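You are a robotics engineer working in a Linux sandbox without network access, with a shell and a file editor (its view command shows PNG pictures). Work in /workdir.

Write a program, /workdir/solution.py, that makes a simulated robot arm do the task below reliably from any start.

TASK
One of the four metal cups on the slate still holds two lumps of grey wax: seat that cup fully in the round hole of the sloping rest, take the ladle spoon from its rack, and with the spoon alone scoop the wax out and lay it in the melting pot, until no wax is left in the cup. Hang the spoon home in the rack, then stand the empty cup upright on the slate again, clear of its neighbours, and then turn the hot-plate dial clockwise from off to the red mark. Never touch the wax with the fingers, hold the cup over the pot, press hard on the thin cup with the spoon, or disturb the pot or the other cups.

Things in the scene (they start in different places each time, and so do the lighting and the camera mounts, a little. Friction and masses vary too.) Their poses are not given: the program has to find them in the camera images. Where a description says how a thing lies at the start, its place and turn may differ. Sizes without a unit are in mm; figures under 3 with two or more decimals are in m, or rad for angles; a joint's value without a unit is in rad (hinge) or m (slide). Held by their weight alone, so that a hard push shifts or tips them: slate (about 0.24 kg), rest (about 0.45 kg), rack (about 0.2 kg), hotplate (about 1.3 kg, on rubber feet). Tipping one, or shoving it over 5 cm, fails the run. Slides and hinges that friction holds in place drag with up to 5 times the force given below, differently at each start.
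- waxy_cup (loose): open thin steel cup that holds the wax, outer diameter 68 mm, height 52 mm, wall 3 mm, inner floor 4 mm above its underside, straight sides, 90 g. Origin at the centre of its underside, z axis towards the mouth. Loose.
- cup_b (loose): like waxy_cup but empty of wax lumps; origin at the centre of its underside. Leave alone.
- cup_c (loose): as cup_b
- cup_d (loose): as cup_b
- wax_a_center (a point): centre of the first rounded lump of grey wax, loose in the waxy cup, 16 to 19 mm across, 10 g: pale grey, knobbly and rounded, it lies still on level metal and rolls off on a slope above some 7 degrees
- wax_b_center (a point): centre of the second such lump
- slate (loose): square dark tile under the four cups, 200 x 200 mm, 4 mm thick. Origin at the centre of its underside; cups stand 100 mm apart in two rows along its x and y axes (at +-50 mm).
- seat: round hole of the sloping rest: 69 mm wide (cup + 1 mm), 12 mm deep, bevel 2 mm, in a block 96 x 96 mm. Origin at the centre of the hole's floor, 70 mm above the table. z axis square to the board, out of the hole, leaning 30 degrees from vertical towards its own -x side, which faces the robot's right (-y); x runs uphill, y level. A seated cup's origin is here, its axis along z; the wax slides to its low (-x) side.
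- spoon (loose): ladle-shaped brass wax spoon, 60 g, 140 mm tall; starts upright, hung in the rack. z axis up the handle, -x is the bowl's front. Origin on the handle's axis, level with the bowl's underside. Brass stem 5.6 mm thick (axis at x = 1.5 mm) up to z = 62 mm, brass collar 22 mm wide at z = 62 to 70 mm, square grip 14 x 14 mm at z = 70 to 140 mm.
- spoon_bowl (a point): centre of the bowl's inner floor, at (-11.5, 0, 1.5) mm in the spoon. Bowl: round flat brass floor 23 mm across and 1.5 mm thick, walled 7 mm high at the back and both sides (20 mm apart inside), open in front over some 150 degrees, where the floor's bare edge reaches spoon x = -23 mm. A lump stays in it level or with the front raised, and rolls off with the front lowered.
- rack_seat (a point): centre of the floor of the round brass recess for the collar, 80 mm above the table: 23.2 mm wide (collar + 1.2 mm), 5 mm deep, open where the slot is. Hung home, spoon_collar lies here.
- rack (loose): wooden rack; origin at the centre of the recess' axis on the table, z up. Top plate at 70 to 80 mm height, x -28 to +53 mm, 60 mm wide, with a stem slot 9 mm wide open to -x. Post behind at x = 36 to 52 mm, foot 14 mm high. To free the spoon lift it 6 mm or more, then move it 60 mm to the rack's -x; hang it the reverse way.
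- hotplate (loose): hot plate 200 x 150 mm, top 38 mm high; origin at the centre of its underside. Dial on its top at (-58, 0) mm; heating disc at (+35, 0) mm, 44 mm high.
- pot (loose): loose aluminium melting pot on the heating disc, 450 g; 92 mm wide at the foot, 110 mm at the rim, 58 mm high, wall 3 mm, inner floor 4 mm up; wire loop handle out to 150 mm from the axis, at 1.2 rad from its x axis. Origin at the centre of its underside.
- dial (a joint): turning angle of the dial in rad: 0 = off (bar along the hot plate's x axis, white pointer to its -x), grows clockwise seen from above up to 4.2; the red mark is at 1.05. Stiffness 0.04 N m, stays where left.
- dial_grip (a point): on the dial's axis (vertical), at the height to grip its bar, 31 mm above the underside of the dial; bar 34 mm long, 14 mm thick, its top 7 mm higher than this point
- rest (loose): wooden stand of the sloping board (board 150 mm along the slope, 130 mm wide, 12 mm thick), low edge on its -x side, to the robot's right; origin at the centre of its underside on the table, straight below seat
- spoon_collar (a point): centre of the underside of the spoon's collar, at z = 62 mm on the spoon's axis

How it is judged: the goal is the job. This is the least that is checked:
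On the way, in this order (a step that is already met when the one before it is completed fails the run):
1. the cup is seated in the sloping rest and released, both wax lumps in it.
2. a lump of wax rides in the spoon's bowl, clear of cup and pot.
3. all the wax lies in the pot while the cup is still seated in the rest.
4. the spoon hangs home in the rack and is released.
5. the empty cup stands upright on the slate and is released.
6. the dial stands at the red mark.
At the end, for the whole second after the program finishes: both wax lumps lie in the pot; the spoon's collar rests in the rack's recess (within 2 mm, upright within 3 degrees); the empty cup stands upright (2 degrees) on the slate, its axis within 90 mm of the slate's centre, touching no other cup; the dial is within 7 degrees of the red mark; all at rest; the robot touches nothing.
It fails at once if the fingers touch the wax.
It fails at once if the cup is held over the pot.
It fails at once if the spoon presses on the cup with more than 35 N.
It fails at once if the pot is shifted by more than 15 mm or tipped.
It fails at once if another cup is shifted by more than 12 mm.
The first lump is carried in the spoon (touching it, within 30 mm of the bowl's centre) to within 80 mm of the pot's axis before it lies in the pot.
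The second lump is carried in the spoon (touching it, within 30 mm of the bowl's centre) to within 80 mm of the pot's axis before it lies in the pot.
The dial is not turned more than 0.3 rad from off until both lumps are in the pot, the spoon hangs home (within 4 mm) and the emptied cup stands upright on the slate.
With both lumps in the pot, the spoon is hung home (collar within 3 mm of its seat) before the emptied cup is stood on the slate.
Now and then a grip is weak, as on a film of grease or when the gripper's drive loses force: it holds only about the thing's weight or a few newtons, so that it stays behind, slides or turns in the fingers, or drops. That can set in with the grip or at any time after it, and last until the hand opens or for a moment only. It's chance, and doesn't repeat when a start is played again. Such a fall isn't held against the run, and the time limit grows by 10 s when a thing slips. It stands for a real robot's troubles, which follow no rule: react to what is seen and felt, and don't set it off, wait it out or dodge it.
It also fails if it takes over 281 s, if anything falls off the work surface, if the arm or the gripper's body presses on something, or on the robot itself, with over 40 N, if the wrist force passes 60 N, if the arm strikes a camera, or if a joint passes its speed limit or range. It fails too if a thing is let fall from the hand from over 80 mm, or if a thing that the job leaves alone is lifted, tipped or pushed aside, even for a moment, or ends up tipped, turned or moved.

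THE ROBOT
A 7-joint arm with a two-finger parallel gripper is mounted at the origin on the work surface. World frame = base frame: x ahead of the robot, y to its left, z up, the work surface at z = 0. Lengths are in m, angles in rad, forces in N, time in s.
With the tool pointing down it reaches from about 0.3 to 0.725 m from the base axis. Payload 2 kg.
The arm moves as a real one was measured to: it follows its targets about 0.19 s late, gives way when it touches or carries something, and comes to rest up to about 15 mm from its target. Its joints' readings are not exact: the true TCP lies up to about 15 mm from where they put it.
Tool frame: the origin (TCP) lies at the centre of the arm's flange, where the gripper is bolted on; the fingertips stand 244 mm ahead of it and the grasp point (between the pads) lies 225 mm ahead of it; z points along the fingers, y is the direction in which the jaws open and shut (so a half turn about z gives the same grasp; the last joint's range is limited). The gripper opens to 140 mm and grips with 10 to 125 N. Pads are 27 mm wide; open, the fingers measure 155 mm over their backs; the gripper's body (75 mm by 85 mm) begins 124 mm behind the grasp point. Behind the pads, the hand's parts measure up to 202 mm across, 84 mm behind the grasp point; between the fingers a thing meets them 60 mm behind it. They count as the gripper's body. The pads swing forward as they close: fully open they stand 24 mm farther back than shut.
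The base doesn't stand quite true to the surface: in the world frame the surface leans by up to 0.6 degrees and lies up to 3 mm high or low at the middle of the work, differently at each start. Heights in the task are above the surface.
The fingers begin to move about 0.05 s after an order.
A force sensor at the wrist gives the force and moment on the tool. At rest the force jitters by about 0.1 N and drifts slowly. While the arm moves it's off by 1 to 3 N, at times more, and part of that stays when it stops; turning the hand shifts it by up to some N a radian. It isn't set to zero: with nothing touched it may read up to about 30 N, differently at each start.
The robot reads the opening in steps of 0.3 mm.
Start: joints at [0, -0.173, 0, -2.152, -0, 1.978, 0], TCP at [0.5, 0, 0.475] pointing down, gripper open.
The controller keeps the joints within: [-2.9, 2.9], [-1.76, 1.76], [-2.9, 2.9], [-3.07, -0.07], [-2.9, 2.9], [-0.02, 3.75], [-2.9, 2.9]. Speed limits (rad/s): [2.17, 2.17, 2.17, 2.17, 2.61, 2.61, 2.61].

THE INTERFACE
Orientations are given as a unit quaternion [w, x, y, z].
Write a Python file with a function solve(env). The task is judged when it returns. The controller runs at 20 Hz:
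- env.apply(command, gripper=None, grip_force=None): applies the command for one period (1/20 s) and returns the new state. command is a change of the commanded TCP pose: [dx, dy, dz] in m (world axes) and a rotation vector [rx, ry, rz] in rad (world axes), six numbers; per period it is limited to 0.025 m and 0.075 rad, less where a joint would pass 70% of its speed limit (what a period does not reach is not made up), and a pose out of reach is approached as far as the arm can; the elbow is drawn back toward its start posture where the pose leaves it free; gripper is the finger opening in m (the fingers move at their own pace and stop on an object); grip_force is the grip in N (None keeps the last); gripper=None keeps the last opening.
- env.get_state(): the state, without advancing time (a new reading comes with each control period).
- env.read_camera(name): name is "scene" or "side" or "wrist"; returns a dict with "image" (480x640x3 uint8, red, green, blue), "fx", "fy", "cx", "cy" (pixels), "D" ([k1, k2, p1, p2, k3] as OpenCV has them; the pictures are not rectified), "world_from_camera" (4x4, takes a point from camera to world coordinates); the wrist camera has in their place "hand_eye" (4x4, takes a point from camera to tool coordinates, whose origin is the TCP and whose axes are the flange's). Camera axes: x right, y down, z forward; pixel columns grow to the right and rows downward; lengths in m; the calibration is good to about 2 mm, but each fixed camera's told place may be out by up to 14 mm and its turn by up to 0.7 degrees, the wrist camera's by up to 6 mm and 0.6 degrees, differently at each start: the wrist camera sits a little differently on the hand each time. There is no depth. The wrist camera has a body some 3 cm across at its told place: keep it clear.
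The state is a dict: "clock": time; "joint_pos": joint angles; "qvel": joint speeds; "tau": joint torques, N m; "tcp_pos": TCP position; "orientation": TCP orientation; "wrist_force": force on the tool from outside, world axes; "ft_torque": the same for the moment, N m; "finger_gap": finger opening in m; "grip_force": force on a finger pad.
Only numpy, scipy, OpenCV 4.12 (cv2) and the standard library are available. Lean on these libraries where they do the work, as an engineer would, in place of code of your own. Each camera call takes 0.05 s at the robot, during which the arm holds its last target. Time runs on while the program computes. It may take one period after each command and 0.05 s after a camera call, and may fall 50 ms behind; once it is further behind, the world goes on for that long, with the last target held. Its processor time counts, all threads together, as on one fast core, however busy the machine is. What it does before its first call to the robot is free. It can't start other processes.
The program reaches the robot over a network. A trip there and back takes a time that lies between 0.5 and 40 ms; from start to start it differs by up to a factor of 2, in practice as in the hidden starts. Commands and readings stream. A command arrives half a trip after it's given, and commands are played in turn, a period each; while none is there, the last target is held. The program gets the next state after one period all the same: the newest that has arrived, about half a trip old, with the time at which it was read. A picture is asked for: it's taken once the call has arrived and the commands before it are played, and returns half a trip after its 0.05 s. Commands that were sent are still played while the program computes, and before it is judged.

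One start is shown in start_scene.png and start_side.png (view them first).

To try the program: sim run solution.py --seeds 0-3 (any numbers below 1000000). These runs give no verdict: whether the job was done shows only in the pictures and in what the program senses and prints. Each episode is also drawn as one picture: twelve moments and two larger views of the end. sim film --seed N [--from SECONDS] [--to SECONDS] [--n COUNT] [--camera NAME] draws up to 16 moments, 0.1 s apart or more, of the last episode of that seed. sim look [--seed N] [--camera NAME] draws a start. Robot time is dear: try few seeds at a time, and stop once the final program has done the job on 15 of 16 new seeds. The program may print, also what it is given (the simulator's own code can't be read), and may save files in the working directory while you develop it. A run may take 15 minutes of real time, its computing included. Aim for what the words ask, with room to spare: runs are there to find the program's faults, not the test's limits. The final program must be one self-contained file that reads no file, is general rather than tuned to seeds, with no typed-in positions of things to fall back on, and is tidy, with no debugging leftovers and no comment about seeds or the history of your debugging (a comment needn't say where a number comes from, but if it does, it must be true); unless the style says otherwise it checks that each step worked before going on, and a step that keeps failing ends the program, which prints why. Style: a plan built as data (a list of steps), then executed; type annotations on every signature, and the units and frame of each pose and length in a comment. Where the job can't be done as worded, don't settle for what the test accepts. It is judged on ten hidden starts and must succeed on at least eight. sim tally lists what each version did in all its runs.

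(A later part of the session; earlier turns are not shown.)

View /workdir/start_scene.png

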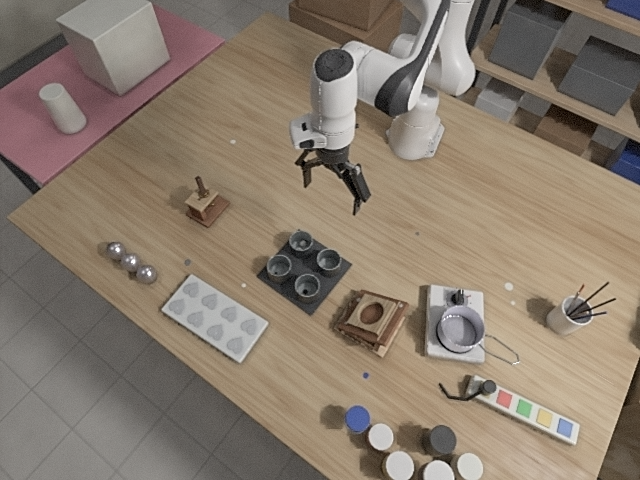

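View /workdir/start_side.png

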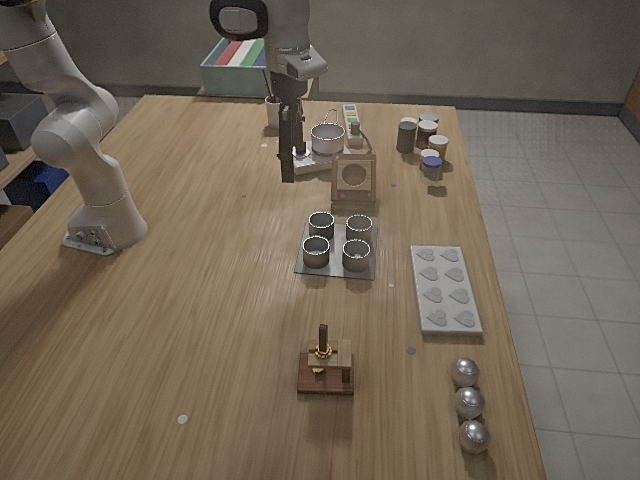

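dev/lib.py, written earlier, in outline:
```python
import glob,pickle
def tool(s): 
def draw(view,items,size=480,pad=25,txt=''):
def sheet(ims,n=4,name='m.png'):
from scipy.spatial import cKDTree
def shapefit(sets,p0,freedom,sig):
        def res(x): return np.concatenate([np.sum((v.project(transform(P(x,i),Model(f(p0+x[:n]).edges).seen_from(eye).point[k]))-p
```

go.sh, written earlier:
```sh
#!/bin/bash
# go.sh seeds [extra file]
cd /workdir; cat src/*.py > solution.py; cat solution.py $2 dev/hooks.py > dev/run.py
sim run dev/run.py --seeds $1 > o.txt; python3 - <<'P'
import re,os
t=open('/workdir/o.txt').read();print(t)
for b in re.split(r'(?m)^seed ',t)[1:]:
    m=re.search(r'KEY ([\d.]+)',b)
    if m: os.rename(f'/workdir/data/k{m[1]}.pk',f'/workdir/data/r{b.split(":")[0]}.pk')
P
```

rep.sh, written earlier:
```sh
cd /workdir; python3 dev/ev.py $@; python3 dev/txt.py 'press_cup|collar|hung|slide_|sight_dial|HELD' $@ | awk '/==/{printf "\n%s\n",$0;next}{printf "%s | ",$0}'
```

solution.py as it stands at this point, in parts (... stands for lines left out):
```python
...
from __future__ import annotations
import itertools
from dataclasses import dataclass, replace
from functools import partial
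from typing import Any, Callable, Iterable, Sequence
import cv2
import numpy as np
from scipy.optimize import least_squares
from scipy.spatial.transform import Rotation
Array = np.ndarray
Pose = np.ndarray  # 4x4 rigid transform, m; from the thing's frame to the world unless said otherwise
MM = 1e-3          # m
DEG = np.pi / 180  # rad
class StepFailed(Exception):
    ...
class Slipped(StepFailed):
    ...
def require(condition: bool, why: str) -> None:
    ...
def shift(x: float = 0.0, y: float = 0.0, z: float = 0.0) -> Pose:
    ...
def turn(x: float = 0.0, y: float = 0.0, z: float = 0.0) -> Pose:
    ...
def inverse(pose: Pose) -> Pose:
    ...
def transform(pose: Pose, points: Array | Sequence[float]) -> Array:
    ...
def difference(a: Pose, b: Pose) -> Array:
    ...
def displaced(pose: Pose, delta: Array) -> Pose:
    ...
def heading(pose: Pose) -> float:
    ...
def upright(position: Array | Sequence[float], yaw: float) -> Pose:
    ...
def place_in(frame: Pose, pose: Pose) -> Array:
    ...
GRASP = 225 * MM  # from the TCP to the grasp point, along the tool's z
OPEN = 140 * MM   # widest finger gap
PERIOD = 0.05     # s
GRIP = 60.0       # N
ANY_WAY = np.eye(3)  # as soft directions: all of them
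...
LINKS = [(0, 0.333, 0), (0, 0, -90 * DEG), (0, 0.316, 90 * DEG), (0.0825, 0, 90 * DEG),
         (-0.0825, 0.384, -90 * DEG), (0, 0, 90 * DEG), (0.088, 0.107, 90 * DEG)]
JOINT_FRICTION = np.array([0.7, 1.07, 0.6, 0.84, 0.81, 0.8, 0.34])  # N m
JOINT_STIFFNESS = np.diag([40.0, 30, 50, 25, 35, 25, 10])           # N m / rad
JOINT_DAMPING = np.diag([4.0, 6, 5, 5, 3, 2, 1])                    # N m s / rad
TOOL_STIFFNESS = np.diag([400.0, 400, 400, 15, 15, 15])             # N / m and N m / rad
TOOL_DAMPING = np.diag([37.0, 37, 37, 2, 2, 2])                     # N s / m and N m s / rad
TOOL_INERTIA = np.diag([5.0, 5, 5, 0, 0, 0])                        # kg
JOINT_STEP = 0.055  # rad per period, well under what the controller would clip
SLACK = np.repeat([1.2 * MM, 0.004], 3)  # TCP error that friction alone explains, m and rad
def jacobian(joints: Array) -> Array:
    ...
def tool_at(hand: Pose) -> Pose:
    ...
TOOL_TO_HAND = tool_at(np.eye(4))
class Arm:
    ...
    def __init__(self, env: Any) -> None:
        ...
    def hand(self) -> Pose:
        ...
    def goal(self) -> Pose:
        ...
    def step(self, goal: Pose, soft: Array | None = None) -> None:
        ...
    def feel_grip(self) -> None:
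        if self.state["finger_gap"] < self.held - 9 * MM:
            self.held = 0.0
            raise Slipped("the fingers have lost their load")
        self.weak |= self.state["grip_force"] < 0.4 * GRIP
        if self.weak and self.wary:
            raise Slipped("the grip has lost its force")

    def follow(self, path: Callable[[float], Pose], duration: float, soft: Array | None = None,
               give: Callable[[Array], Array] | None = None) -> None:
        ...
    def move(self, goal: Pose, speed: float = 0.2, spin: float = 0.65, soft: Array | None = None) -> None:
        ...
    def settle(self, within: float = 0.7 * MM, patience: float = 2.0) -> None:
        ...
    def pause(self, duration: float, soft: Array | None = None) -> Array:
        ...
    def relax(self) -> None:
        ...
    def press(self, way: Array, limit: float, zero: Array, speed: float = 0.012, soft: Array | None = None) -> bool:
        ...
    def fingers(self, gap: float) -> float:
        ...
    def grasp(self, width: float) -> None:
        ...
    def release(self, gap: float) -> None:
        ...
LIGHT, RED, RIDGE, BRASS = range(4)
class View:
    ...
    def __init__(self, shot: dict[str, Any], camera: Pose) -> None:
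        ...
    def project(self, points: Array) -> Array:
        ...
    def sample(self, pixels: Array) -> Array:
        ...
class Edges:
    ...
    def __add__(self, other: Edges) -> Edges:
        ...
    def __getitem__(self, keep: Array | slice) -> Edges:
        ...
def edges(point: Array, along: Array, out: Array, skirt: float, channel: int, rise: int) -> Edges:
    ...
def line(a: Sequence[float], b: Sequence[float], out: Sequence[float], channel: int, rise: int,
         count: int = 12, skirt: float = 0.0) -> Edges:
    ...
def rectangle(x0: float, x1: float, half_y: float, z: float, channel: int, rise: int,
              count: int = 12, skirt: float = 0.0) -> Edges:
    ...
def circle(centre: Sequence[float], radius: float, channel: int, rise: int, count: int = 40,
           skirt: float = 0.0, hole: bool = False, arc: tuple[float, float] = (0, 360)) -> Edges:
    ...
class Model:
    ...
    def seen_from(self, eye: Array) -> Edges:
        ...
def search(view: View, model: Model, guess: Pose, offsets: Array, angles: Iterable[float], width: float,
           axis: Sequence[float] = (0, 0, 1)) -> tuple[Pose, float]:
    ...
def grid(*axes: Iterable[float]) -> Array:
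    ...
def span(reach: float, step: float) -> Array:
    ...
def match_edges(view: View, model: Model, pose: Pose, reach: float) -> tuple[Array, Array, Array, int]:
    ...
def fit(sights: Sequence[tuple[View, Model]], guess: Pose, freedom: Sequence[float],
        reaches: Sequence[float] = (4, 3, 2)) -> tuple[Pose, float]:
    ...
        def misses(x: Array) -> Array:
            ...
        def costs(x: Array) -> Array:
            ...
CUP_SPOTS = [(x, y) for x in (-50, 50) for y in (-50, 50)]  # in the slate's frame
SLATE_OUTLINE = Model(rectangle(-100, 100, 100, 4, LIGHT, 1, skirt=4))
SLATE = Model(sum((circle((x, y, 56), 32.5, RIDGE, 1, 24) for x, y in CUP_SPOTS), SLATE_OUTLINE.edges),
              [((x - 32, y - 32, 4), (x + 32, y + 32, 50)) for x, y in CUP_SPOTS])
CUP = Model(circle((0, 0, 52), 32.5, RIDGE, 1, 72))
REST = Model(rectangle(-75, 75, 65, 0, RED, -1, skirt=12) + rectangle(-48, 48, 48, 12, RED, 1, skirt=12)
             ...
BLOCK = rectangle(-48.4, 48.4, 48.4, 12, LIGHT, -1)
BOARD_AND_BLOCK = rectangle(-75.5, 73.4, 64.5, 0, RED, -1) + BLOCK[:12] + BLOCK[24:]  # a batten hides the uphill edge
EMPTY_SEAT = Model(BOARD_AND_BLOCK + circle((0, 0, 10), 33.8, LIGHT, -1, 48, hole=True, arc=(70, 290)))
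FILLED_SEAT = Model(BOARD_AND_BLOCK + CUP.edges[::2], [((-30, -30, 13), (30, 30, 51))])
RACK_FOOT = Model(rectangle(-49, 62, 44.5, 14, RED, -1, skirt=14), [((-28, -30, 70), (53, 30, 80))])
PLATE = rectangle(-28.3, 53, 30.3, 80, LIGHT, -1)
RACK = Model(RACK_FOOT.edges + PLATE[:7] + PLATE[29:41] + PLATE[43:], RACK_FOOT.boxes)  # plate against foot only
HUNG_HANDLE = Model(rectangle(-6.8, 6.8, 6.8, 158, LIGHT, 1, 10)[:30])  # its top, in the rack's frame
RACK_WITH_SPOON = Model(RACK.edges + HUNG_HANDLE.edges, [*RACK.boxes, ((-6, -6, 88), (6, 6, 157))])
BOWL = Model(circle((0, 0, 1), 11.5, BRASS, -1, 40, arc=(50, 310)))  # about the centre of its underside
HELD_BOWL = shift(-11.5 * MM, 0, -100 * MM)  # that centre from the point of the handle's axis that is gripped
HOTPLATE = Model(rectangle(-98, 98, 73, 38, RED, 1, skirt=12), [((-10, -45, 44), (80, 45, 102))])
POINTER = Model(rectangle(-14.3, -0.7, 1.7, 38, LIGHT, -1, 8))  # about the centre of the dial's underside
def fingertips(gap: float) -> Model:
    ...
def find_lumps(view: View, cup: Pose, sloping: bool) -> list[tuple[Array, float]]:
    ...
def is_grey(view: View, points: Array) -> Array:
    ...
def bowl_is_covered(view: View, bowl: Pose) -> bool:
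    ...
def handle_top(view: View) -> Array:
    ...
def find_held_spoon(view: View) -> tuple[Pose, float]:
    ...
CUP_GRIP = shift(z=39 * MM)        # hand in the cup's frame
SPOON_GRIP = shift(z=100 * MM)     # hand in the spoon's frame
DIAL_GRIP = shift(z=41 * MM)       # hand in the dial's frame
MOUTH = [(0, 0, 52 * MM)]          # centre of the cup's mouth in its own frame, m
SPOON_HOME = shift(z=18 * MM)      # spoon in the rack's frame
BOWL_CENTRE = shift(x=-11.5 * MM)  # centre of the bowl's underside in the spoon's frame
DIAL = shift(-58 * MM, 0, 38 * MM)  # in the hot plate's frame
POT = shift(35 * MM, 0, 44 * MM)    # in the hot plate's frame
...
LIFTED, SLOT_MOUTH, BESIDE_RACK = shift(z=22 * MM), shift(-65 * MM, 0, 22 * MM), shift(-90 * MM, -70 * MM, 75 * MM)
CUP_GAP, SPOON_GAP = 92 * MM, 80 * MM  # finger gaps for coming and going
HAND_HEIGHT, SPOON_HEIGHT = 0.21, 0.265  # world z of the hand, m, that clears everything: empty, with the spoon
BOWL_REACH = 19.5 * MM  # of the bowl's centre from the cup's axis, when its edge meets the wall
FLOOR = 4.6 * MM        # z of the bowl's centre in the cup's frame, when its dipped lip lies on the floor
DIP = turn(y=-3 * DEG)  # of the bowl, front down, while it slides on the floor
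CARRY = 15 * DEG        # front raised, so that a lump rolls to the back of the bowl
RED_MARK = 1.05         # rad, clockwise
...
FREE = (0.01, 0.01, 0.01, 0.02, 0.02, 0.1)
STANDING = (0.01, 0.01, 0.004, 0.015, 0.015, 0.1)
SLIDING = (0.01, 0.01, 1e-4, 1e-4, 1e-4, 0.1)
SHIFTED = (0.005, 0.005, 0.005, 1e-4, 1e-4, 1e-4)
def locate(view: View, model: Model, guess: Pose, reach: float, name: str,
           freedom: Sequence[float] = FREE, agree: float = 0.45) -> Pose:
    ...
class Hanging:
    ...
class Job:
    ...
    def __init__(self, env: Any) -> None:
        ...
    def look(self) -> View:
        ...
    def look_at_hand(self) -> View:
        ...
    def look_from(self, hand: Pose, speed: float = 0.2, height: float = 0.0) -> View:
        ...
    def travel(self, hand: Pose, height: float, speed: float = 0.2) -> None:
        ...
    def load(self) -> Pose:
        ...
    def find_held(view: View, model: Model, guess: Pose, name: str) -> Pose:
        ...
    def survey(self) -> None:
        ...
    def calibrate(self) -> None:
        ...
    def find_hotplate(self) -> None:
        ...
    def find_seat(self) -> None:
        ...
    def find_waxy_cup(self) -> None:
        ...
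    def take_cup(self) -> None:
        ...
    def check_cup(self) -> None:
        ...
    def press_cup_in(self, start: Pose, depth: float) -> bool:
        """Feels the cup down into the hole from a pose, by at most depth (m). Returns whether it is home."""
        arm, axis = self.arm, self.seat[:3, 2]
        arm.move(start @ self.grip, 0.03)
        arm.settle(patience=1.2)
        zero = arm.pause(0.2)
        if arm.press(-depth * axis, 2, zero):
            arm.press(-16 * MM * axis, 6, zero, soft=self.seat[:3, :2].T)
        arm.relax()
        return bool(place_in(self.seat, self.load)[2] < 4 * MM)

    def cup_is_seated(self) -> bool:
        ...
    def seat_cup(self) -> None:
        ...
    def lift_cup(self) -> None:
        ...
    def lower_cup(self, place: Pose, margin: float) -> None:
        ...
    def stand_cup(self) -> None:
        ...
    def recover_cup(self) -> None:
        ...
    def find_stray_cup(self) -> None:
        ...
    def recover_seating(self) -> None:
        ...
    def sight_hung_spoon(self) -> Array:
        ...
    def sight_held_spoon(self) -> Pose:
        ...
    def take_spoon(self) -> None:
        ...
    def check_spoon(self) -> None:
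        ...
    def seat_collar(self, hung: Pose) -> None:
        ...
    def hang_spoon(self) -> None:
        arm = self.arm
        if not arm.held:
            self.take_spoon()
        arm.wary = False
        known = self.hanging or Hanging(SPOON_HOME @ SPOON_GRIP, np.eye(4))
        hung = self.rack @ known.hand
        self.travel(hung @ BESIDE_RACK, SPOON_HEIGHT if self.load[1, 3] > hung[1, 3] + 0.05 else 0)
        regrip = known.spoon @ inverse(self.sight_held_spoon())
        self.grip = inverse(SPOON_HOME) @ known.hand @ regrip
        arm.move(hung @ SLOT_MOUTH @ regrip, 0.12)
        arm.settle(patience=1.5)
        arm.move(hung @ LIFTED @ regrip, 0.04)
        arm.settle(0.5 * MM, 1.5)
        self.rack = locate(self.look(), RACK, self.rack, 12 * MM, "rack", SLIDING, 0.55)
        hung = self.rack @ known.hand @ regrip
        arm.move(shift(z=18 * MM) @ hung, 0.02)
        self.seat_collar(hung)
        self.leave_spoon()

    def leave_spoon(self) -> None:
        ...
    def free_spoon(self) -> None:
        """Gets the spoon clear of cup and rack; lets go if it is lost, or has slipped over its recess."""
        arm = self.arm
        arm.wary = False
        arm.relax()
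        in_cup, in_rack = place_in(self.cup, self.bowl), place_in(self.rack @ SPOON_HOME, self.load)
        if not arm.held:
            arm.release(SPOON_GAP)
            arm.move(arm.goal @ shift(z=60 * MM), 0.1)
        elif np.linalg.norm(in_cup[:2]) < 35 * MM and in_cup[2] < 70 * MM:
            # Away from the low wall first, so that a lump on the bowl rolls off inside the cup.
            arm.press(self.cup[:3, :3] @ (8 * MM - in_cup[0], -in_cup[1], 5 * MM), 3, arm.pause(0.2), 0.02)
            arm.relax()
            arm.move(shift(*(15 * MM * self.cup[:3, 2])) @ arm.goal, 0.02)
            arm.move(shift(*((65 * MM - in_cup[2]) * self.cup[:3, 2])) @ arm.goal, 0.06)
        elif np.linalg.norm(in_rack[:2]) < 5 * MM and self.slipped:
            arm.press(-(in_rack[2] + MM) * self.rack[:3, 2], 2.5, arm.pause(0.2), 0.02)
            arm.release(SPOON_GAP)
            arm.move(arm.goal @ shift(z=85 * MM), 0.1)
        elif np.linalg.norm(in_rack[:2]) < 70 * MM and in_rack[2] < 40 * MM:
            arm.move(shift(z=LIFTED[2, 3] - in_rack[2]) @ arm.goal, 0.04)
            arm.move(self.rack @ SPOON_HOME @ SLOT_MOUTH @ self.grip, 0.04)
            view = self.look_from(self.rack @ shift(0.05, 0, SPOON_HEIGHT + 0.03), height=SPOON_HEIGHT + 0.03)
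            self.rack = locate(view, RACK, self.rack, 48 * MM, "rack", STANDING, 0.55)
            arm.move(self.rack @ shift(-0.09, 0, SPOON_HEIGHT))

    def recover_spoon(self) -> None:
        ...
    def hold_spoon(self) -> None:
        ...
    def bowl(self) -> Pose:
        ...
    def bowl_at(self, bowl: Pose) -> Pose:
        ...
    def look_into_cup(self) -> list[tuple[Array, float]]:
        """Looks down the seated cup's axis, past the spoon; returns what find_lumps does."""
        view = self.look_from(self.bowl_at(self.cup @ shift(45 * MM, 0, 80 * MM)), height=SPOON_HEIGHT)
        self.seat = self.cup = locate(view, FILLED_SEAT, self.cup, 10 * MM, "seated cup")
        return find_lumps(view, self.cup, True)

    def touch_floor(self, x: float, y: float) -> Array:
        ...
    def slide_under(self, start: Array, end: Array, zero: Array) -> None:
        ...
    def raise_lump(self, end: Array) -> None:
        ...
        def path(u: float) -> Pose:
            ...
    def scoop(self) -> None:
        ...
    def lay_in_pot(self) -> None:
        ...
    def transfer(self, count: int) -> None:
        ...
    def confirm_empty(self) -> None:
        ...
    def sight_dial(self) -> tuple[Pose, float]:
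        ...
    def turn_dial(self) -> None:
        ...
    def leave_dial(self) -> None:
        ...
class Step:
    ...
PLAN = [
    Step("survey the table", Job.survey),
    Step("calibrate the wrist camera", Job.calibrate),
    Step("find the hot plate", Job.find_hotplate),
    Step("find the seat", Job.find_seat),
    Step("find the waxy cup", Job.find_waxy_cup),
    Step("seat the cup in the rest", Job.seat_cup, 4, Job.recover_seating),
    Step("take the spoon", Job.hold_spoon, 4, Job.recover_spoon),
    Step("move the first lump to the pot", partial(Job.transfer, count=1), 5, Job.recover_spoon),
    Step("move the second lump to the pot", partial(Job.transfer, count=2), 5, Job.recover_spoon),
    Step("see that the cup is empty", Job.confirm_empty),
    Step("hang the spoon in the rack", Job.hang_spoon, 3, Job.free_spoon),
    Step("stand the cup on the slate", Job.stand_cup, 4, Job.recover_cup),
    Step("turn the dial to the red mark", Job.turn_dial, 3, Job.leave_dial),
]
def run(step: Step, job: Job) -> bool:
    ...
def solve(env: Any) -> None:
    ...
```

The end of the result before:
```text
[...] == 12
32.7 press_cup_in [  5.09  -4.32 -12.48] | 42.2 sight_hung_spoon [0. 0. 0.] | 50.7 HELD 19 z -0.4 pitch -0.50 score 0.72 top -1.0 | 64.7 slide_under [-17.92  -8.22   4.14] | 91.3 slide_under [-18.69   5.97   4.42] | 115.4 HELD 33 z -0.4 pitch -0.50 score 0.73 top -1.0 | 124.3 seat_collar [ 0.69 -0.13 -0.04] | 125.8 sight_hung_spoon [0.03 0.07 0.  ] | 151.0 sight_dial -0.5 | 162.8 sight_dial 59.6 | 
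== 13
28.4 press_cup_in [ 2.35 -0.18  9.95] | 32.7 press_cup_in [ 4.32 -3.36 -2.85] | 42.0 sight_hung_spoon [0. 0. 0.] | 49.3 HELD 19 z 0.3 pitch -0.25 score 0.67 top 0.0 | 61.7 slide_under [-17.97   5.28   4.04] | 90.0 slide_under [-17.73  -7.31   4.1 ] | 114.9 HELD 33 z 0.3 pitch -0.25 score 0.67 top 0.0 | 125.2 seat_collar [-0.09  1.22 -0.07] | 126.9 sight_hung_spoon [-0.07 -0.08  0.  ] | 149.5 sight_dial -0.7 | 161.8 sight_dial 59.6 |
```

```bash
cd /workdir && cat > dev/ins.py <<'E'
from lib import *
import sys
for r in sys.argv[1:]:
    log,shots,notes=load(r);N=[x for x in notes if isinstance(x,tuple)];ts=[float(l.split()[0]) for l in notes[-1] if 'press_cup' in l]
    if not ts: continue
    seats=[x[5] for x in N if x[0]=='EMPTY_SEAT'];seat=seats[-1];cup=[x[5] for x in N if x[0]=='CUP' and float(x[7])<ts[0]][-1]
    P=np.array([place_in(seat,tool(l[0])@inverse(TOOL_TO_HAND)@cup)*1e3 for l in log if ts[-1]-2.8<l[0]['clock']<ts[-1]])
    i=P[:,2].argmax();P=P[i:];F=[x[5] for x in N if x[0]=='FILLED_SEAT']
    print(r,len(ts),'z12,8,4,0:',*[P[np.argmax(P[:,2]<z),:2].round(1) for z in (12,8,4,0)],'end',P[-1].round(1),'| cup in hand',(cup[:3,3]*1e3).round(1),'far seat',(place_in(seat,seats[0])*1e3).round(1),'filled',(place_in(seat,F[0])*1e3).round(1),'tilt',(difference(F[0],seat)[3:]/DEG).round(1), 'r %.0f'%(np.linalg.norm(seat[:2,3])*1e3))
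E
python3 dev/ins.py 6b 7 8 9 10 11 12 13
```

View /workdir/pics/film_57_12.png

```text
6b 1 z12,8,4,0: [1.3 0.7] [1.4 0.8] [ 1. -0.] [1.  0.2] end [ 1.7 -0.3 -2.1] | cup in hand [  1.    1.1 -39.7] far seat [-1.5 -1.5  0.4] filled [ 1.3 -0.7 -1. ] tilt [ 0.  -0.3 -0.3] r 594
7 1 z12,8,4,0: [1.2 1.6] [0.1 0.1] [0.2 0.2] [ 0.1 -0.1] end [ 0.6 -0.6 -2.2] | cup in hand [  1.1   0.3 -39.2] far seat [-1.6 -1.1  0.6] filled [ 0.2 -0.9 -0.8] tilt [-0.1  0.1  0.1] r 699
8 1 z12,8,4,0: [2.8 1.2] [ 2.1 -0.4] [2.2 0.3] [2.2 0.5] end [ 3.1 -1.  -2.9] | cup in hand [  0.7   0.2 -39.3] far seat [-1.3 -0.3  0.2] filled [ 3.  -1.2 -2.2] tilt [ 0.  -0.1 -0.3] r 535
9 1 z12,8,4,0: [2.4 1. ] [ 1.8 -0.8] [1.7 0.3] [2.  0.2] end [ 1.9 -1.  -1.1] | cup in hand [  0.7  -0.3 -38.1] far seat [-1.5 -0.8  0.6] filled [ 2.4 -0.6 -1.3] tilt [ 0.1 -0.1  0. ] r 525
10 1 z12,8,4,0: [2.5 0.7] [ 1.4 -0.3] [ 1.4 -0. ] [ 1.7 -0.1] end [ 1.3 -1.1 -1.7] | cup in hand [  1.7   0.3 -39.8] far seat [-0.9 -2.1  1.1] filled [ 0.5 -0.6 -0.2] tilt [ 0.2 -0.2 -0. ] r 617
11 1 z12,8,4,0: [1.3 0. ] [ 1.8 -0.9] [ 1.8 -0.2] [ 1.9 -0.4] end [ 4.4 -3.  -3.8] | cup in hand [  1.4  -0.3 -39.6] far seat [-1.5 -0.8 -0.2] filled [ 5.  -3.7 -3.3] tilt [-0.2  0.2 -0.2] r 536
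12 1 z12,8,4,0: [1.6 0.3] [ 2.3 -0.7] [ 2.  -0.5] [ 1.8 -0.5] end [  5.1  -4.3 -12.5] | cup in hand [ -0.3  -0.6 -38.9] far seat [-1.8 -1.7  0.5] filled [ 4.2 -3.6 -2.5] tilt [ 0.2 -0.2  0.5] r 608
13 2 z12,8,4,0: [ 2.6 -0.3] [ 3.2 -2.9] [ 3.1 -2.4] [ 3.4 -1.4] end [ 4.3 -3.4 -2.8] | cup in hand [  0.9  -0.3 -38. ] far seat [-2.4  0.   0.6] filled [ 4.2 -2.6 -2.7] tilt [-0.  -0.2 -0.3] r 615
```

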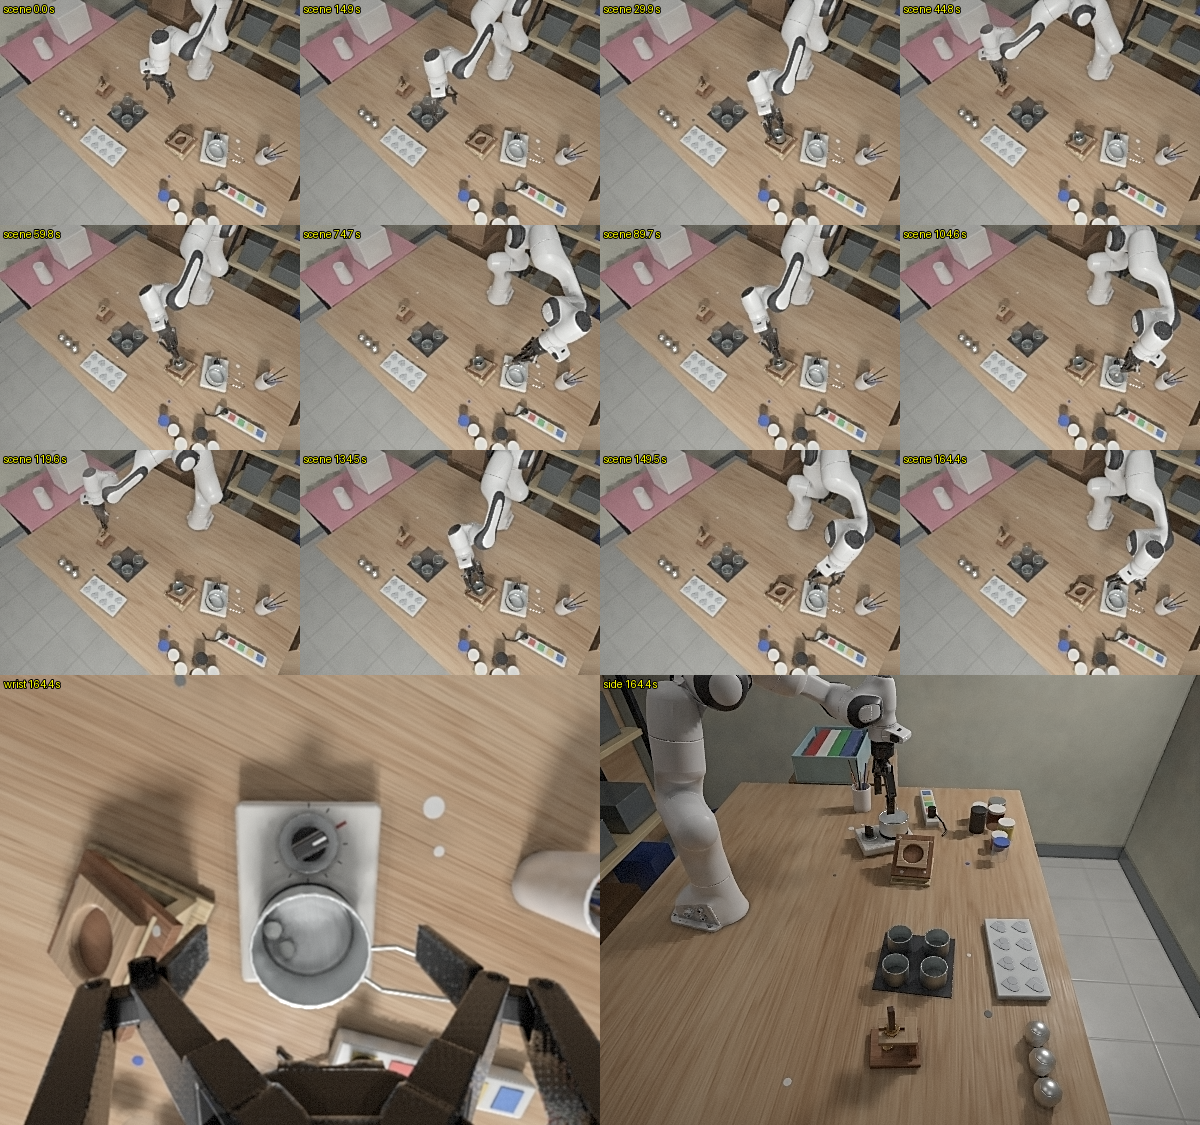

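```bash
cd /workdir && python3 - <<'E'
exec(open('dev/sub.py').read())
sub(B,"< 0.4 * GRIP","< 0.7 * GRIP")
sub(J,"        if arm.press(-depth * axis, 2, zero):\n","        if arm.press(-depth * axis, 2, zero) and place_in(self.seat, self.load)[2] > 0:\n")
E
cat > dev/x.py <<'E'

_F={'n':0,'done':set(),'job':None}
_ji=Job.__init__
def _jinit(s,e): _ji(s,e);_F['job']=s;_F['k']=int(e.e.read_camera('scene')['world_from_camera'][0,3]*1e5)%2;s.env.e=_Inj(s.env.e)
class _Inj:
    def __init__(s,e): s.e=e;s.left=0;s.mask=0
    def get_state(s): return s.fix(s.e.get_state())
    def read_camera(s,n): return s.e.read_camera(n)
    def fix(s,r):
        if s.mask>0: r=dict(r);r['grip_force']=60.
        return r
    def apply(s,d,g,f):
        j=_F['job'];a=j.arm;tag=_E.tag
        def fire(name,n,gap):
            if name not in _F['done']: _F['done'].add(name);s.left=n;s.gap=gap;s.mask=n+12;print('inject',name,a.state['clock'])
        if a.held>.05 and 'seat the' in tag and j.load[2,3]>j.spot[2,3]+.035 and a.wary: fire('cup drop',8,.074)
        if a.held>.05 and 'stand' in tag and place_in(j.seat,j.load)[2]>.008 and a.wary: fire('cup drop 2',6,.074)
        if 0<a.held<.05 and 'first' in tag and 0<np.linalg.norm(place_in(j.cup,j.bowl)-[.045,0,.08])<.02: fire('spoon slip',3,.0155)
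        s.mask-=1
        if s.left>0: s.left-=1;g=s.gap
        return s.fix(s.e.apply(d,g,f))
Job.__init__=_jinit
E
dev/go.sh 14,15 dev/x.py; bash dev/rep.sh 14 15
```

```text
seed 14: ran (92.17 s, 3.26 s of it while the program computed)
  peaks (forces smoothed over 0.04 s; joint_speed as a share of its limit): {'wrist_N': 3.29, 'joint_speed': 0.45}
  printed:
    inject cup drop 21.525
    22.1 s: seat the cup in the rest: the fingers have lost their load
    inject spoon slip 57.55
    57.9 s: move the first lump to the pot: the fingers have lost their load
    67.0 s: move the first lump to the pot: the fingers closed to 0 mm, not 14 mm
    74.8 s: move the first lump to the pot: the fingers closed to 0 mm, not 14 mm
    82.5 s: move the first lump to the pot: the fingers closed to 0 mm, not 14 mm
    90.8 s: move the first lump to the pot: the fingers closed to 0 mm, not 14 mm
    Stopping: could not move the first lump to the pot in 5 tries.
    KEY 1.02151
seed 15: ran (132.42 s, 3.77 s of it while the program computed)
  peaks (forces smoothed over 0.04 s; joint_speed as a share of its limit): {'wrist_N': 3.48, 'joint_speed': 0.44}
  printed:
    inject cup drop 21.7
    22.3 s: seat the cup in the rest: the fingers have lost their load
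    32.9 s: seat the cup in the rest: the grip has lost its force
    66.9 s: take the spoon: the spoon is badly held
    inject spoon slip 94.4917
    94.8 s: move the first lump to the pot: the fingers have lost their load
    105.7 s: move the first lump to the pot: the fingers closed to 0 mm, not 14 mm
    114.3 s: move the first lump to the pot: the fingers closed to 0 mm, not 14 mm
    122.3 s: move the first lump to the pot: the fingers closed to 0 mm, not 14 mm
    131.0 s: move the first lump to the pot: the fingers closed to 0 mm, not 14 mm
    Stopping: could not move the first lump to the pot in 5 tries.
    KEY 1.00760
seed 14 drawn, picture: /workdir/pics/film_59_14.png
seed 15 drawn, picture: /workdir/pics/film_59_15.png
2 run

14 peaks 
    19.5:61N/65.1 21.6:60N/69.2 21.7:60N/73.9 22.0:60N/69.8 22.1:60N/57.8 22.1:60N/54.0 22.2:60N/58.1 22.2:60N/70.2 22.3:60N/82.5 22.3:60N/91.3 22.4:60N/92.0 22.5:0N/92.0 29.5:61N/65.1 38.0:0N/69.2 48.4:58N/13.6 57.6:60N/15.2 57.8:60N/11.4 57.9:60N/0.9 57.9:60N/0.0 58.0:60N/4.1 58.0:60N/16.1 58.0:60N/28.8 58.1:60N/41.1 58.1:60N/53.7 58.2:60N/66.0 58.2:60N/78.1 58.3:0N/79.9
15 peaks 19.6:10 30.3:8 41.4:9
    19.7:56N/65.4 21.8:60N/66.0 21.9:60N/73.6 22.2:60N/73.0 22.2:60N/61.9 22.3:60N/54.4 22.4:60N/55.0 22.4:60N/66.0 22.5:60N/78.4 22.6:60N/90.4 22.6:60N/92.0 22.7:0N/92.0 30.3:56N/65.4 32.9:19N/67.0 33.0:66N/64.5 36.5:45N/65.4 36.6:0N/76.5 41.4:57N/65.4 50.8:38N/66.0 50.9:0N/77.1 61.8:58N/13.3 66.6:24N/13.6 66.8:59N/13.0 76.8:16N/13.9 76.8:0N/25.0 85.5:58N/13.3 94.6:60N/13.9 94.6:60N/15.5 94.7:60N/14.5 94.8:60N/3.5 94.8:60N/0.0 94.9:60N/0.9 94.9:60N/12.0 95.0:60N/24.3 95.0:60N/37.0 95.1:60N/49.3 95.1:60N/61.9 95.2:60N/74.6 95.2:0N/79.9

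== 14
37.7 press_cup_in [ 1.84 -0.   -1.73] | 46.2 sight_hung_spoon [0. 0. 0.] | 53.9 HELD 24 z -1.7 pitch -0.25 score 0.60 top -2.0 | 64.9 sight_hung_spoon [-10.92  -6.22  -0.12] | 72.7 sight_hung_spoon [-8.57  1.36 -0.11] | 80.4 sight_hung_spoon [-8.22  2.08  0.05] | 88.1 sight_hung_spoon [-11.56  -4.99  -0.11] | 
== 15
50.5 press_cup_in [ 1.71 -0.45 -3.27] | 60.1 sight_hung_spoon [0. 0. 0.] | 66.9 HELD 28 z -8.0 pitch -0.50 score 0.70 top -8.5 | 67.5 HELD 29 z -8.0 pitch -0.50 score 0.71 top -8.5 | 76.7 seat_collar [ 0.25 -0.15  5.37] | 78.3 sight_hung_spoon [ 0.33  0.04 -0.  ] | 83.2 sight_hung_spoon [ 0.01  0.06 -0.  ] | 90.4 HELD 38 z 0.1 pitch -0.50 score 0.69 top -0.5 | 102.5 sight_hung_spoon [-7.69 -6.13  0.05] | 111.3 sight_hung_spoon [-11.07   0.14   0.06] | 120.0 sight_hung_spoon [-10.97   6.37   0.08] | 128.1 sight_hung_spoon [-7.69  1.38  0.11] |
```

```bash
cd /workdir && python3 - <<'E'
t=open('dev/x.py').read()
i=t.index("        if a.held>.05 and 'seat the'");j=t.index("        s.mask-=1")
t=t[:i]+'''        near=0<a.held<.05 and 'first' in tag and 0<np.linalg.norm(place_in(j.cup,j.bowl)-[.045,0,.08])<.02
        if near and _F['k']==0: fire('spoon slip',1,.0150)
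        if near and _F['k']==1 and 'low' not in _F['done']: _F['done'].add('low');s.low=True;print('inject low')
        if not a.held: s.low=False
        if s.low: f=10;s.mask=3
'''+t[j:]+"PLAN=PLAN[:8]\n"
t=t.replace("_F['k']=int(e.e.read_camera('scene')['world_from_camera'][0,3]*1e5)%2","_F['k']=int(e.e.read_camera('scene')['world_from_camera'][0,3]>1.015)")
open('dev/x.py','w').write(t)
E
dev/go.sh 14,15 dev/x.py; bash dev/rep.sh 14 15
```

```text
seed 14: ran (74.35 s, 1.95 s of it while the program computed)
  peaks (forces smoothed over 0.04 s; joint_speed as a share of its limit): {'wrist_N': 3.06, 'joint_speed': 0.45}
  printed:
    inject low
    Done after 73 s.
    KEY 1.02151
seed 15: ran (108.61 s, 2.43 s of it while the program computed)
  peaks (forces smoothed over 0.04 s; joint_speed as a share of its limit): {'wrist_N': 3.12, 'joint_speed': 0.45}
  printed:
    inject spoon slip 49.2333
    50.4 s: move the first lump to the pot: the spoon has moved in the fingers
    Done after 107 s.
    KEY 1.00760
seed 14 drawn, picture: /workdir/pics/film_61_14.png
seed 15 drawn, picture: /workdir/pics/film_61_15.png
2 run

14 peaks 
    19.4:61N/65.1 27.9:0N/69.2 38.3:58N/13.6
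15 peaks 19.7:11
    19.7:56N/65.4 29.3:37N/66.0 29.4:0N/77.1 40.2:58N/13.3 49.3:60N/13.9 49.4:60N/13.0 64.0:15N/13.9 64.0:0N/25.0 72.3:58N/13.3

== 14
27.6 press_cup_in [ 1.6 -0.4 -1.4] | 36.2 sight_hung_spoon [0. 0. 0.] | 44.0 HELD 19 z -1.9 pitch -0.50 score 0.59 top -2.5 | 56.3 slide_under [-18.21  -5.78   4.18] | 
== 15
29.0 press_cup_in [ 1.71 -0.54 -3.1 ] | 38.4 sight_hung_spoon [0. 0. 0.] | 45.2 HELD 19 z -0.7 pitch -0.25 score 0.66 top -1.0 | 55.2 HELD 22 z -9.2 pitch 0.75 score 0.67 top -8.5 | 63.9 seat_collar [ 0.45 -0.13  8.19] | 65.5 sight_hung_spoon [ 0.31  0.01 -0.03] | 69.9 sight_hung_spoon [0.2  0.24 0.01] | 77.3 HELD 31 z 0.1 pitch -0.50 score 0.69 top -0.5 | 90.3 slide_under [-19.34  -6.66   4.71] |
```

```bash
cd /workdir && python3 - <<'E'
exec(open('dev/sub.py').read())
sub(J,"SPOON_HEIGHT if self.load[1, 3] > hung[1, 3] + 0.05 else 0)","SPOON_HEIGHT)")
E
cat src/*.py > solution.py; awk 'length>120{print FILENAME":"FNR": "length}' src/*.py; python3 - <<'E'
import ast,re
s=open('/workdir/solution.py').read();t=ast.parse(s)
for n in ast.walk(t):
    if isinstance(n,ast.FunctionDef):
        if n.returns is None or any(a.annotation is None and a.arg!='self' for a in n.args.args+([n.args.vararg] if n.args.vararg else [])): print('annot',n.name)
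names=[n.name for n in ast.walk(t) if isinstance(n,(ast.FunctionDef,ast.ClassDef))]+[x.id for n in t.body if isinstance(n,ast.Assign) for y in n.targets for x in ast.walk(y) if isinstance(x,ast.Name)]+[a.name for n in t.body if isinstance(n,(ast.Import,ast.ImportFrom)) for a in n.names]
print([n for n in names if len(re.findall(r'\b'+n+r'\b',s))<2])
E
sed -n '160,440p' src/e_job.py
```

```text
src/d_models.py:60: 124
['__add__', '__getitem__', 'annotations', 'numpy']

    # ---- the cup

    def take_cup(self) -> None:
        """Grips the cup from outside and eases it 16 mm along its axis, checking that it comes."""
        arm = self.arm
        arm.gap = CUP_GAP
        view = self.look_from(self.cup @ CUP_GRIP @ shift(z=45 * MM), 0.15, 0.14)
        self.cup = locate(view, CUP, self.cup, 12 * MM, "cup", SHIFTED)
        arm.move(self.cup @ CUP_GRIP, 0.06)
        arm.settle(patience=1.2)
        self.grip = CUP_GRIP
        arm.grasp(68 * MM)
        self.cup = locate(self.look(), CUP, self.cup, 4 * MM, "cup", SHIFTED, 0.35)
        self.grip = inverse(self.cup) @ arm.hand
        arm.move(arm.goal @ shift(z=16 * MM), 0.03)
        self.check_cup()

    def check_cup(self) -> None:
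        """Measures the cup in the fingers again."""
        cup = self.find_held(self.look_at_hand(), CUP, inverse(self.grip), "cup")
        if np.linalg.norm(place_in(inverse(self.grip), cup)) > 5 * MM:
            raise Slipped("the cup has moved in the fingers")
        self.grip = inverse(cup)

    def press_cup_in(self, start: Pose, depth: float) -> bool:
        """Feels the cup down into the hole from a pose, by at most depth (m). Returns whether it is home."""
        arm, axis = self.arm, self.seat[:3, 2]
        arm.move(start @ self.grip, 0.03)
        arm.settle(patience=1.2)
        zero = arm.pause(0.2)
        if arm.press(-depth * axis, 2, zero) and place_in(self.seat, self.load)[2] > 0:
            arm.press(-16 * MM * axis, 6, zero, soft=self.seat[:3, :2].T)
        arm.relax()
        return bool(place_in(self.seat, self.load)[2] < 4 * MM)

    def cup_is_seated(self) -> bool:
        """Looks at the rest from where the hand is, and updates the poses of seat and cup."""
        view = self.look()
        self.seat = locate(view, FILLED_SEAT, self.seat, 8 * MM, "rest", agree=0.35)
        self.cup = locate(view, CUP, self.seat, 12 * MM, "cup", SHIFTED)
        off = place_in(self.seat, self.cup)
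        return bool(np.linalg.norm(off[:2]) < 2.5 * MM and off[2] < 3 * MM)

    def seat_cup(self) -> None:
        arm = self.arm
        if np.linalg.norm(place_in(self.seat, self.cup)) > 6 * MM:
            self.take_cup()
            self.lift_cup()
            arm.move(self.seat @ shift(-10 * MM, 0, 50 * MM) @ self.grip, 0.14, 0.4)
            arm.move(self.seat @ shift(z=17 * MM) @ self.grip, 0.05)
            self.check_cup()
            tries = ((2, 0), (4.5, 0), (-1, 0), (2, -3), (2, 3))  # mm, seat frame
            require(any(self.press_cup_in(self.seat @ shift(x * MM, y * MM, 17 * MM), 23 * MM) for x, y in tries),
                    "the cup does not go into the hole")
            arm.pause(0.2)
            arm.release(CUP_GAP)
        else:
            self.look_from(self.seat @ CUP_GRIP @ shift(z=45 * MM), 0.12)
        require(self.cup_is_seated(), "the cup is not fully seated")
        arm.move(self.seat @ shift(z=0.1), 0.1)
        view = self.look_from(self.seat @ shift(0.07, 0, 0.13))
        self.seat = self.cup = locate(view, FILLED_SEAT, self.seat, 6 * MM, "seated cup")
        require(find_lumps(view, self.cup, True)[1][1] > 0.17, "the seated cup does not hold two lumps")

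    def lift_cup(self) -> None:
        """Raises the cup clear of the rest, or of the other cups."""
        off = place_in(self.seat, self.load)
        if np.linalg.norm(off[:2]) < 50 * MM and off[2] < 45 * MM:
            self.arm.move(self.arm.goal @ shift(z=50 * MM - off[2]), 0.08)
        elif self.load[2, 3] < self.spot[2, 3] + 70 * MM:
            self.arm.move(shift(z=self.spot[2, 3] + 75 * MM - self.load[2, 3]) @ self.arm.goal, 0.1)

    def lower_cup(self, place: Pose, margin: float) -> None:
        """Stands the cup at a place, feeling for the ground over the last margin (m), and lets go."""
        arm = self.arm
        if np.linalg.norm(place_in(place, self.load)[:2]) > 15 * MM:
            self.lift_cup()
            arm.move(place @ shift(z=65 * MM + margin) @ self.grip, 0.16, 0.5)
        if place_in(place, self.load)[2] > margin:
            arm.move(place @ shift(z=margin) @ self.grip, 0.08)
        zero = arm.pause(0.5)
        arm.press(-(place_in(place, self.load)[2] + 8 * MM) * place[:3, 2], 3, zero, 0.015)
        arm.release(CUP_GAP)
        self.cup = place

    def stand_cup(self) -> None:
        if np.linalg.norm(place_in(self.spot, self.cup)) > 12 * MM:
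            self.arm.gap = CUP_GAP
            self.travel(self.cup @ shift(z=0.15), HAND_HEIGHT)
            self.take_cup()
            self.lower_cup(self.spot, 12 * MM)
            self.arm.move(self.arm.goal @ shift(z=0.06), 0.1)
        view = self.look_from(self.spot @ shift(0.04, 0, 0.15))
        self.cup = locate(view, CUP, self.spot, 16 * MM, "cup on the slate", SHIFTED, 0.6)
        require(np.linalg.norm(place_in(self.spot, self.cup)) < 12 * MM, "the cup does not stand in its place")

    def recover_cup(self) -> None:
        """Puts the cup down at the nearest safe place if it is still in the fingers, and finds it again."""
        arm = self.arm
        arm.wary = False
        arm.relax()
        if arm.gap < 70 * MM:
            self.cup = self.load
        if arm.held:
            off = place_in(self.seat, self.cup)
            if np.linalg.norm(off[:2]) < 8 * MM and off[2] < 25 * MM:
                arm.press(-(off[2] + 3 * MM) * self.seat[:3, 2], 5, arm.pause(0.2), 0.02, self.seat[:3, :2].T)
                arm.relax()
                self.cup = self.seat
            if np.linalg.norm(place_in(self.seat, self.load)) > 8 * MM:
                nearest = min((self.spot, self.stand), key=lambda place: np.linalg.norm(place_in(place, self.cup)))
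                self.lower_cup(nearest, 30 * MM)
        arm.release(CUP_GAP)
        view = self.look_from(arm.goal @ shift(z=50 * MM), 0.1)
        try:
            self.cup = locate(view, CUP, self.cup, 12 * MM, "cup", SHIFTED, 0.7)
            require(is_grey(view, transform(self.cup, MOUTH)).all(), "what was found is not the cup")
        except StepFailed:
            self.find_stray_cup()
        if self.cup[2, 2] > np.cos(10 * DEG):
            self.stand = self.cup

    def find_stray_cup(self) -> None:
        """Seeks the cup standing around where it was last thought to be, or on the rest."""
        self.arm.gap = OPEN
        ground = shift(*(self.cup - self.spot)[:2, 3]) @ self.spot
        view = self.look_from(ground @ shift(0.05, 0, HAND_HEIGHT), height=HAND_HEIGHT)
        around = grid(span(0.16, 2.5 * MM), span(0.16, 2.5 * MM), [0])
        for x, y in CUP_SPOTS:
            other = transform(self.slate, (x * MM, y * MM, 4 * MM))
            if np.linalg.norm(other - self.spot[:3, 3]) > 50 * MM:
                around = around[np.linalg.norm(ground[:3, 3] + around - other, axis=1) > 50 * MM]
        on_rest = grid(span(20 * MM, 2 * MM), span(20 * MM, 2 * MM), (0, 6 * MM, 12 * MM)) @ self.seat[:3, :3].T
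        found = [(ground, -1.0)]
        for guess, offsets in ((ground, around), (self.seat, on_rest)):
            grey = is_grey(view, transform(guess, MOUTH) + offsets)
            if grey.any():
                found.append(search(view, CUP, guess, offsets[grey], [0], 3 * MM))
        self.cup = locate(view, CUP, max(found, key=lambda pair: pair[1])[0], 3 * MM, "cup", SHIFTED, 0.6)

    def recover_seating(self) -> None:
        """As recover_cup; then, unless a slip explains the failure, measures the empty seat again."""
        self.recover_cup()
        if not self.slipped and np.linalg.norm(place_in(self.seat, self.cup)) > 0.1:
            self.find_seat()

    # ---- the spoon

    def sight_hung_spoon(self) -> Array:
        """Looks at the spoon in the rack from just above it; returns how far its top is from home (rack frame, m)."""
        view = self.look_from(self.rack @ SPOON_HOME @ SPOON_GRIP @ shift(z=25 * MM), 0.1)
        self.rack = locate(view, RACK_WITH_SPOON, self.rack, 4 * MM, "rack", STANDING)
        rack = locate(view, RACK, self.rack, 2 * MM, "rack", SLIDING)
        top = place_in(rack, locate(view, HUNG_HANDLE, rack, 12 * MM, "spoon in the rack", SLIDING, 0.55))
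        if self.handle_home is None:
            self.handle_home = top
        return top - self.handle_home

    def sight_held_spoon(self) -> Pose:
        """The gripped point of the spoon in the hand frame."""
        spoon, contrast = find_held_spoon(self.look_at_hand())
        require(contrast > 0.3, "cannot make out the spoon in the fingers")
        return spoon

    def take_spoon(self) -> None:
        arm = self.arm
        arm.gap = OPEN
        view = self.look_from(self.rack @ shift(0.02, 0, 0.22), height=HAND_HEIGHT)
        self.rack = locate(view, RACK_WITH_SPOON, self.rack, 64 * MM, "rack", STANDING)
        arm.gap = SPOON_GAP
        view = self.look_from(self.rack @ SPOON_HOME @ SPOON_GRIP @ shift(z=80 * MM), 0.1)
        self.rack = locate(view, RACK_WITH_SPOON, self.rack, 6 * MM, "rack", STANDING)
        off = self.sight_hung_spoon()
        at_home = np.linalg.norm(off) < 2 * MM
        arm.gap = 30 * MM if at_home else 50 * MM
        arm.move(self.rack @ shift(*(0 if at_home else 0.8) * off) @ SPOON_HOME @ SPOON_GRIP, 0.05)
        arm.settle(patience=1.5)
        self.grip = SPOON_GRIP
        arm.grasp(14 * MM)
        hand, top = arm.hand, handle_top(self.look_at_hand())
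        self.grip = inverse(self.rack @ SPOON_HOME) @ hand
        arm.move(hand @ LIFTED, 0.025)
        arm.settle(patience=1.0)
        if handle_top(self.look_at_hand())[2] < top[2] - 4 * MM:
            raise Slipped("the spoon stays behind in the rack")
        arm.wary = False  # half way along the slot is no place to stop
        self.rack = locate(self.look(), RACK, self.rack, 6 * MM, "rack", SLIDING, 0.55)
        if at_home:
            self.hanging = Hanging(inverse(self.rack) @ hand, shift(z=top[2] - 40 * MM))
        arm.move(hand @ SLOT_MOUTH, 0.05)
        arm.move(hand @ BESIDE_RACK, 0.15)
        self.spoon = self.sight_held_spoon()
        if arm.weak or abs(self.spoon[2, 3] - (top[2] - 40 * MM)) > 5 * MM or abs(self.spoon[0, 2]) > 2.5 * DEG:
            raise Slipped("the spoon is badly held")
        if at_home:
            self.hanging = replace(self.hanging, spoon=self.spoon)

    def check_spoon(self) -> None:
        """Sees that the spoon's bowl still shows where it did when the spoon was taken."""
        view, expected = self.look_at_hand(), self.spoon @ HELD_BOWL
        seen = self.find_held(view, BOWL, expected, "spoon's bowl")
        if np.linalg.norm(view.project(seen[:3, 3]) - view.project(expected[:3, 3])) > 4:  # px
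            raise Slipped("the spoon has moved in the fingers")

    def seat_collar(self, hung: Pose) -> None:
        """Lowers the collar into the recess; if it lands on the rim, circles under light pressure until it drops.
        hung is the hand pose at which the spoon should be home."""
        arm, up = self.arm, np.array([0.0, 0, 1])
        zero = arm.pause(0.2)
        require(arm.press(-30 * MM * up, 1.5, zero, 0.01), "the collar does not meet the rack")
        landed = depth = (arm.hand - hung)[2, 3]
        for t in np.arange(0, 10, PERIOD):
            if (arm.hand - hung)[2, 3] < max(2.5 * MM, landed - 2.5 * MM):
                break
            depth += np.clip((arm.state["wrist_force"] - zero) @ up - 2, -2, 2) * 0.003 * PERIOD
            radius, angle = np.sqrt(t) * MM, 11 * np.sqrt(t)
            aside = self.rack[:3, :2] @ (1.5 * radius * np.cos(angle), 0.8 * radius * np.sin(angle))  # along the slot
            arm.step(shift(*(aside + depth * up)) @ hung, up[None])
        arm.relax()
        arm.press(-8 * MM * up, 2.5, zero, 0.009, ANY_WAY)

    def hang_spoon(self) -> None:
        arm = self.arm
        if not arm.held:
            self.take_spoon()
        arm.wary = False
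        known = self.hanging or Hanging(SPOON_HOME @ SPOON_GRIP, np.eye(4))
        hung = self.rack @ known.hand
        self.travel(hung @ BESIDE_RACK, SPOON_HEIGHT)
        regrip = known.spoon @ inverse(self.sight_held_spoon())
        self.grip = inverse(SPOON_HOME) @ known.hand @ regrip
        arm.move(hung @ SLOT_MOUTH @ regrip, 0.12)
        arm.settle(patience=1.5)
        arm.move(hung @ LIFTED @ regrip, 0.04)
        arm.settle(0.5 * MM, 1.5)
        self.rack = locate(self.look(), RACK, self.rack, 12 * MM, "rack", SLIDING, 0.55)
        hung = self.rack @ known.hand @ regrip
        arm.move(shift(z=18 * MM) @ hung, 0.02)
        self.seat_collar(hung)
        self.leave_spoon()

    def leave_spoon(self) -> None:
        self.arm.release(SPOON_GAP)
        off = np.linalg.norm(self.sight_hung_spoon())
        self.arm.move(self.arm.goal @ shift(z=60 * MM), 0.12)
        require(off < 2 * MM, f"the spoon hangs {off / MM:.1f} mm from home")

    def free_spoon(self) -> None:
        """Gets the spoon clear of cup and rack; lets go if it is lost, or has slipped over its recess."""
        arm = self.arm
        arm.wary = False
        arm.relax()
        in_cup, in_rack = place_in(self.cup, self.bowl), place_in(self.rack @ SPOON_HOME, self.load)
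        if not arm.held:
            arm.release(SPOON_GAP)
            arm.move(arm.goal @ shift(z=60 * MM), 0.1)
        elif np.linalg.norm(in_cup[:2]) < 35 * MM and in_cup[2] < 70 * MM:
            # Away from the low wall first, so that a lump on the bowl rolls off inside the cup.
            arm.press(self.cup[:3, :3] @ (8 * MM - in_cup[0], -in_cup[1], 5 * MM), 3, arm.pause(0.2), 0.02)
            arm.relax()
            arm.move(shift(*(15 * MM * self.cup[:3, 2])) @ arm.goal, 0.02)
            arm.move(shift(*((65 * MM - in_cup[2]) * self.cup[:3, 2])) @ arm.goal, 0.06)
        elif np.linalg.norm(in_rack[:2]) < 5 * MM and self.slipped:
            arm.press(-(in_rack[2] + MM) * self.rack[:3, 2], 2.5, arm.pause(0.2), 0.02)
            arm.release(SPOON_GAP)
            arm.move(arm.goal @ shift(z=85 * MM), 0.1)
        elif np.linalg.norm(in_rack[:2]) < 70 * MM and in_rack[2] < 40 * MM:
            arm.move(shift(z=LIFTED[2, 3] - in_rack[2]) @ arm.goal, 0.04)
            arm.move(self.rack @ SPOON_HOME @ SLOT_MOUTH @ self.grip, 0.04)
            view = self.look_from(self.rack @ shift(0.05, 0, SPOON_HEIGHT + 0.03), height=SPOON_HEIGHT + 0.03)
            self.rack = locate(view, RACK, self.rack, 48 * MM, "rack", STANDING, 0.55)
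            arm.move(self.rack @ shift(-0.09, 0, SPOON_HEIGHT))

    def recover_spoon(self) -> None:
        """Leaves the spoon in the rack, to be gripped afresh, unless it is well held."""
        self.free_spoon()
        if self.arm.held and (self.slipped or self.arm.weak):
            self.hang_spoon()

    def hold_spoon(self) -> None:
```

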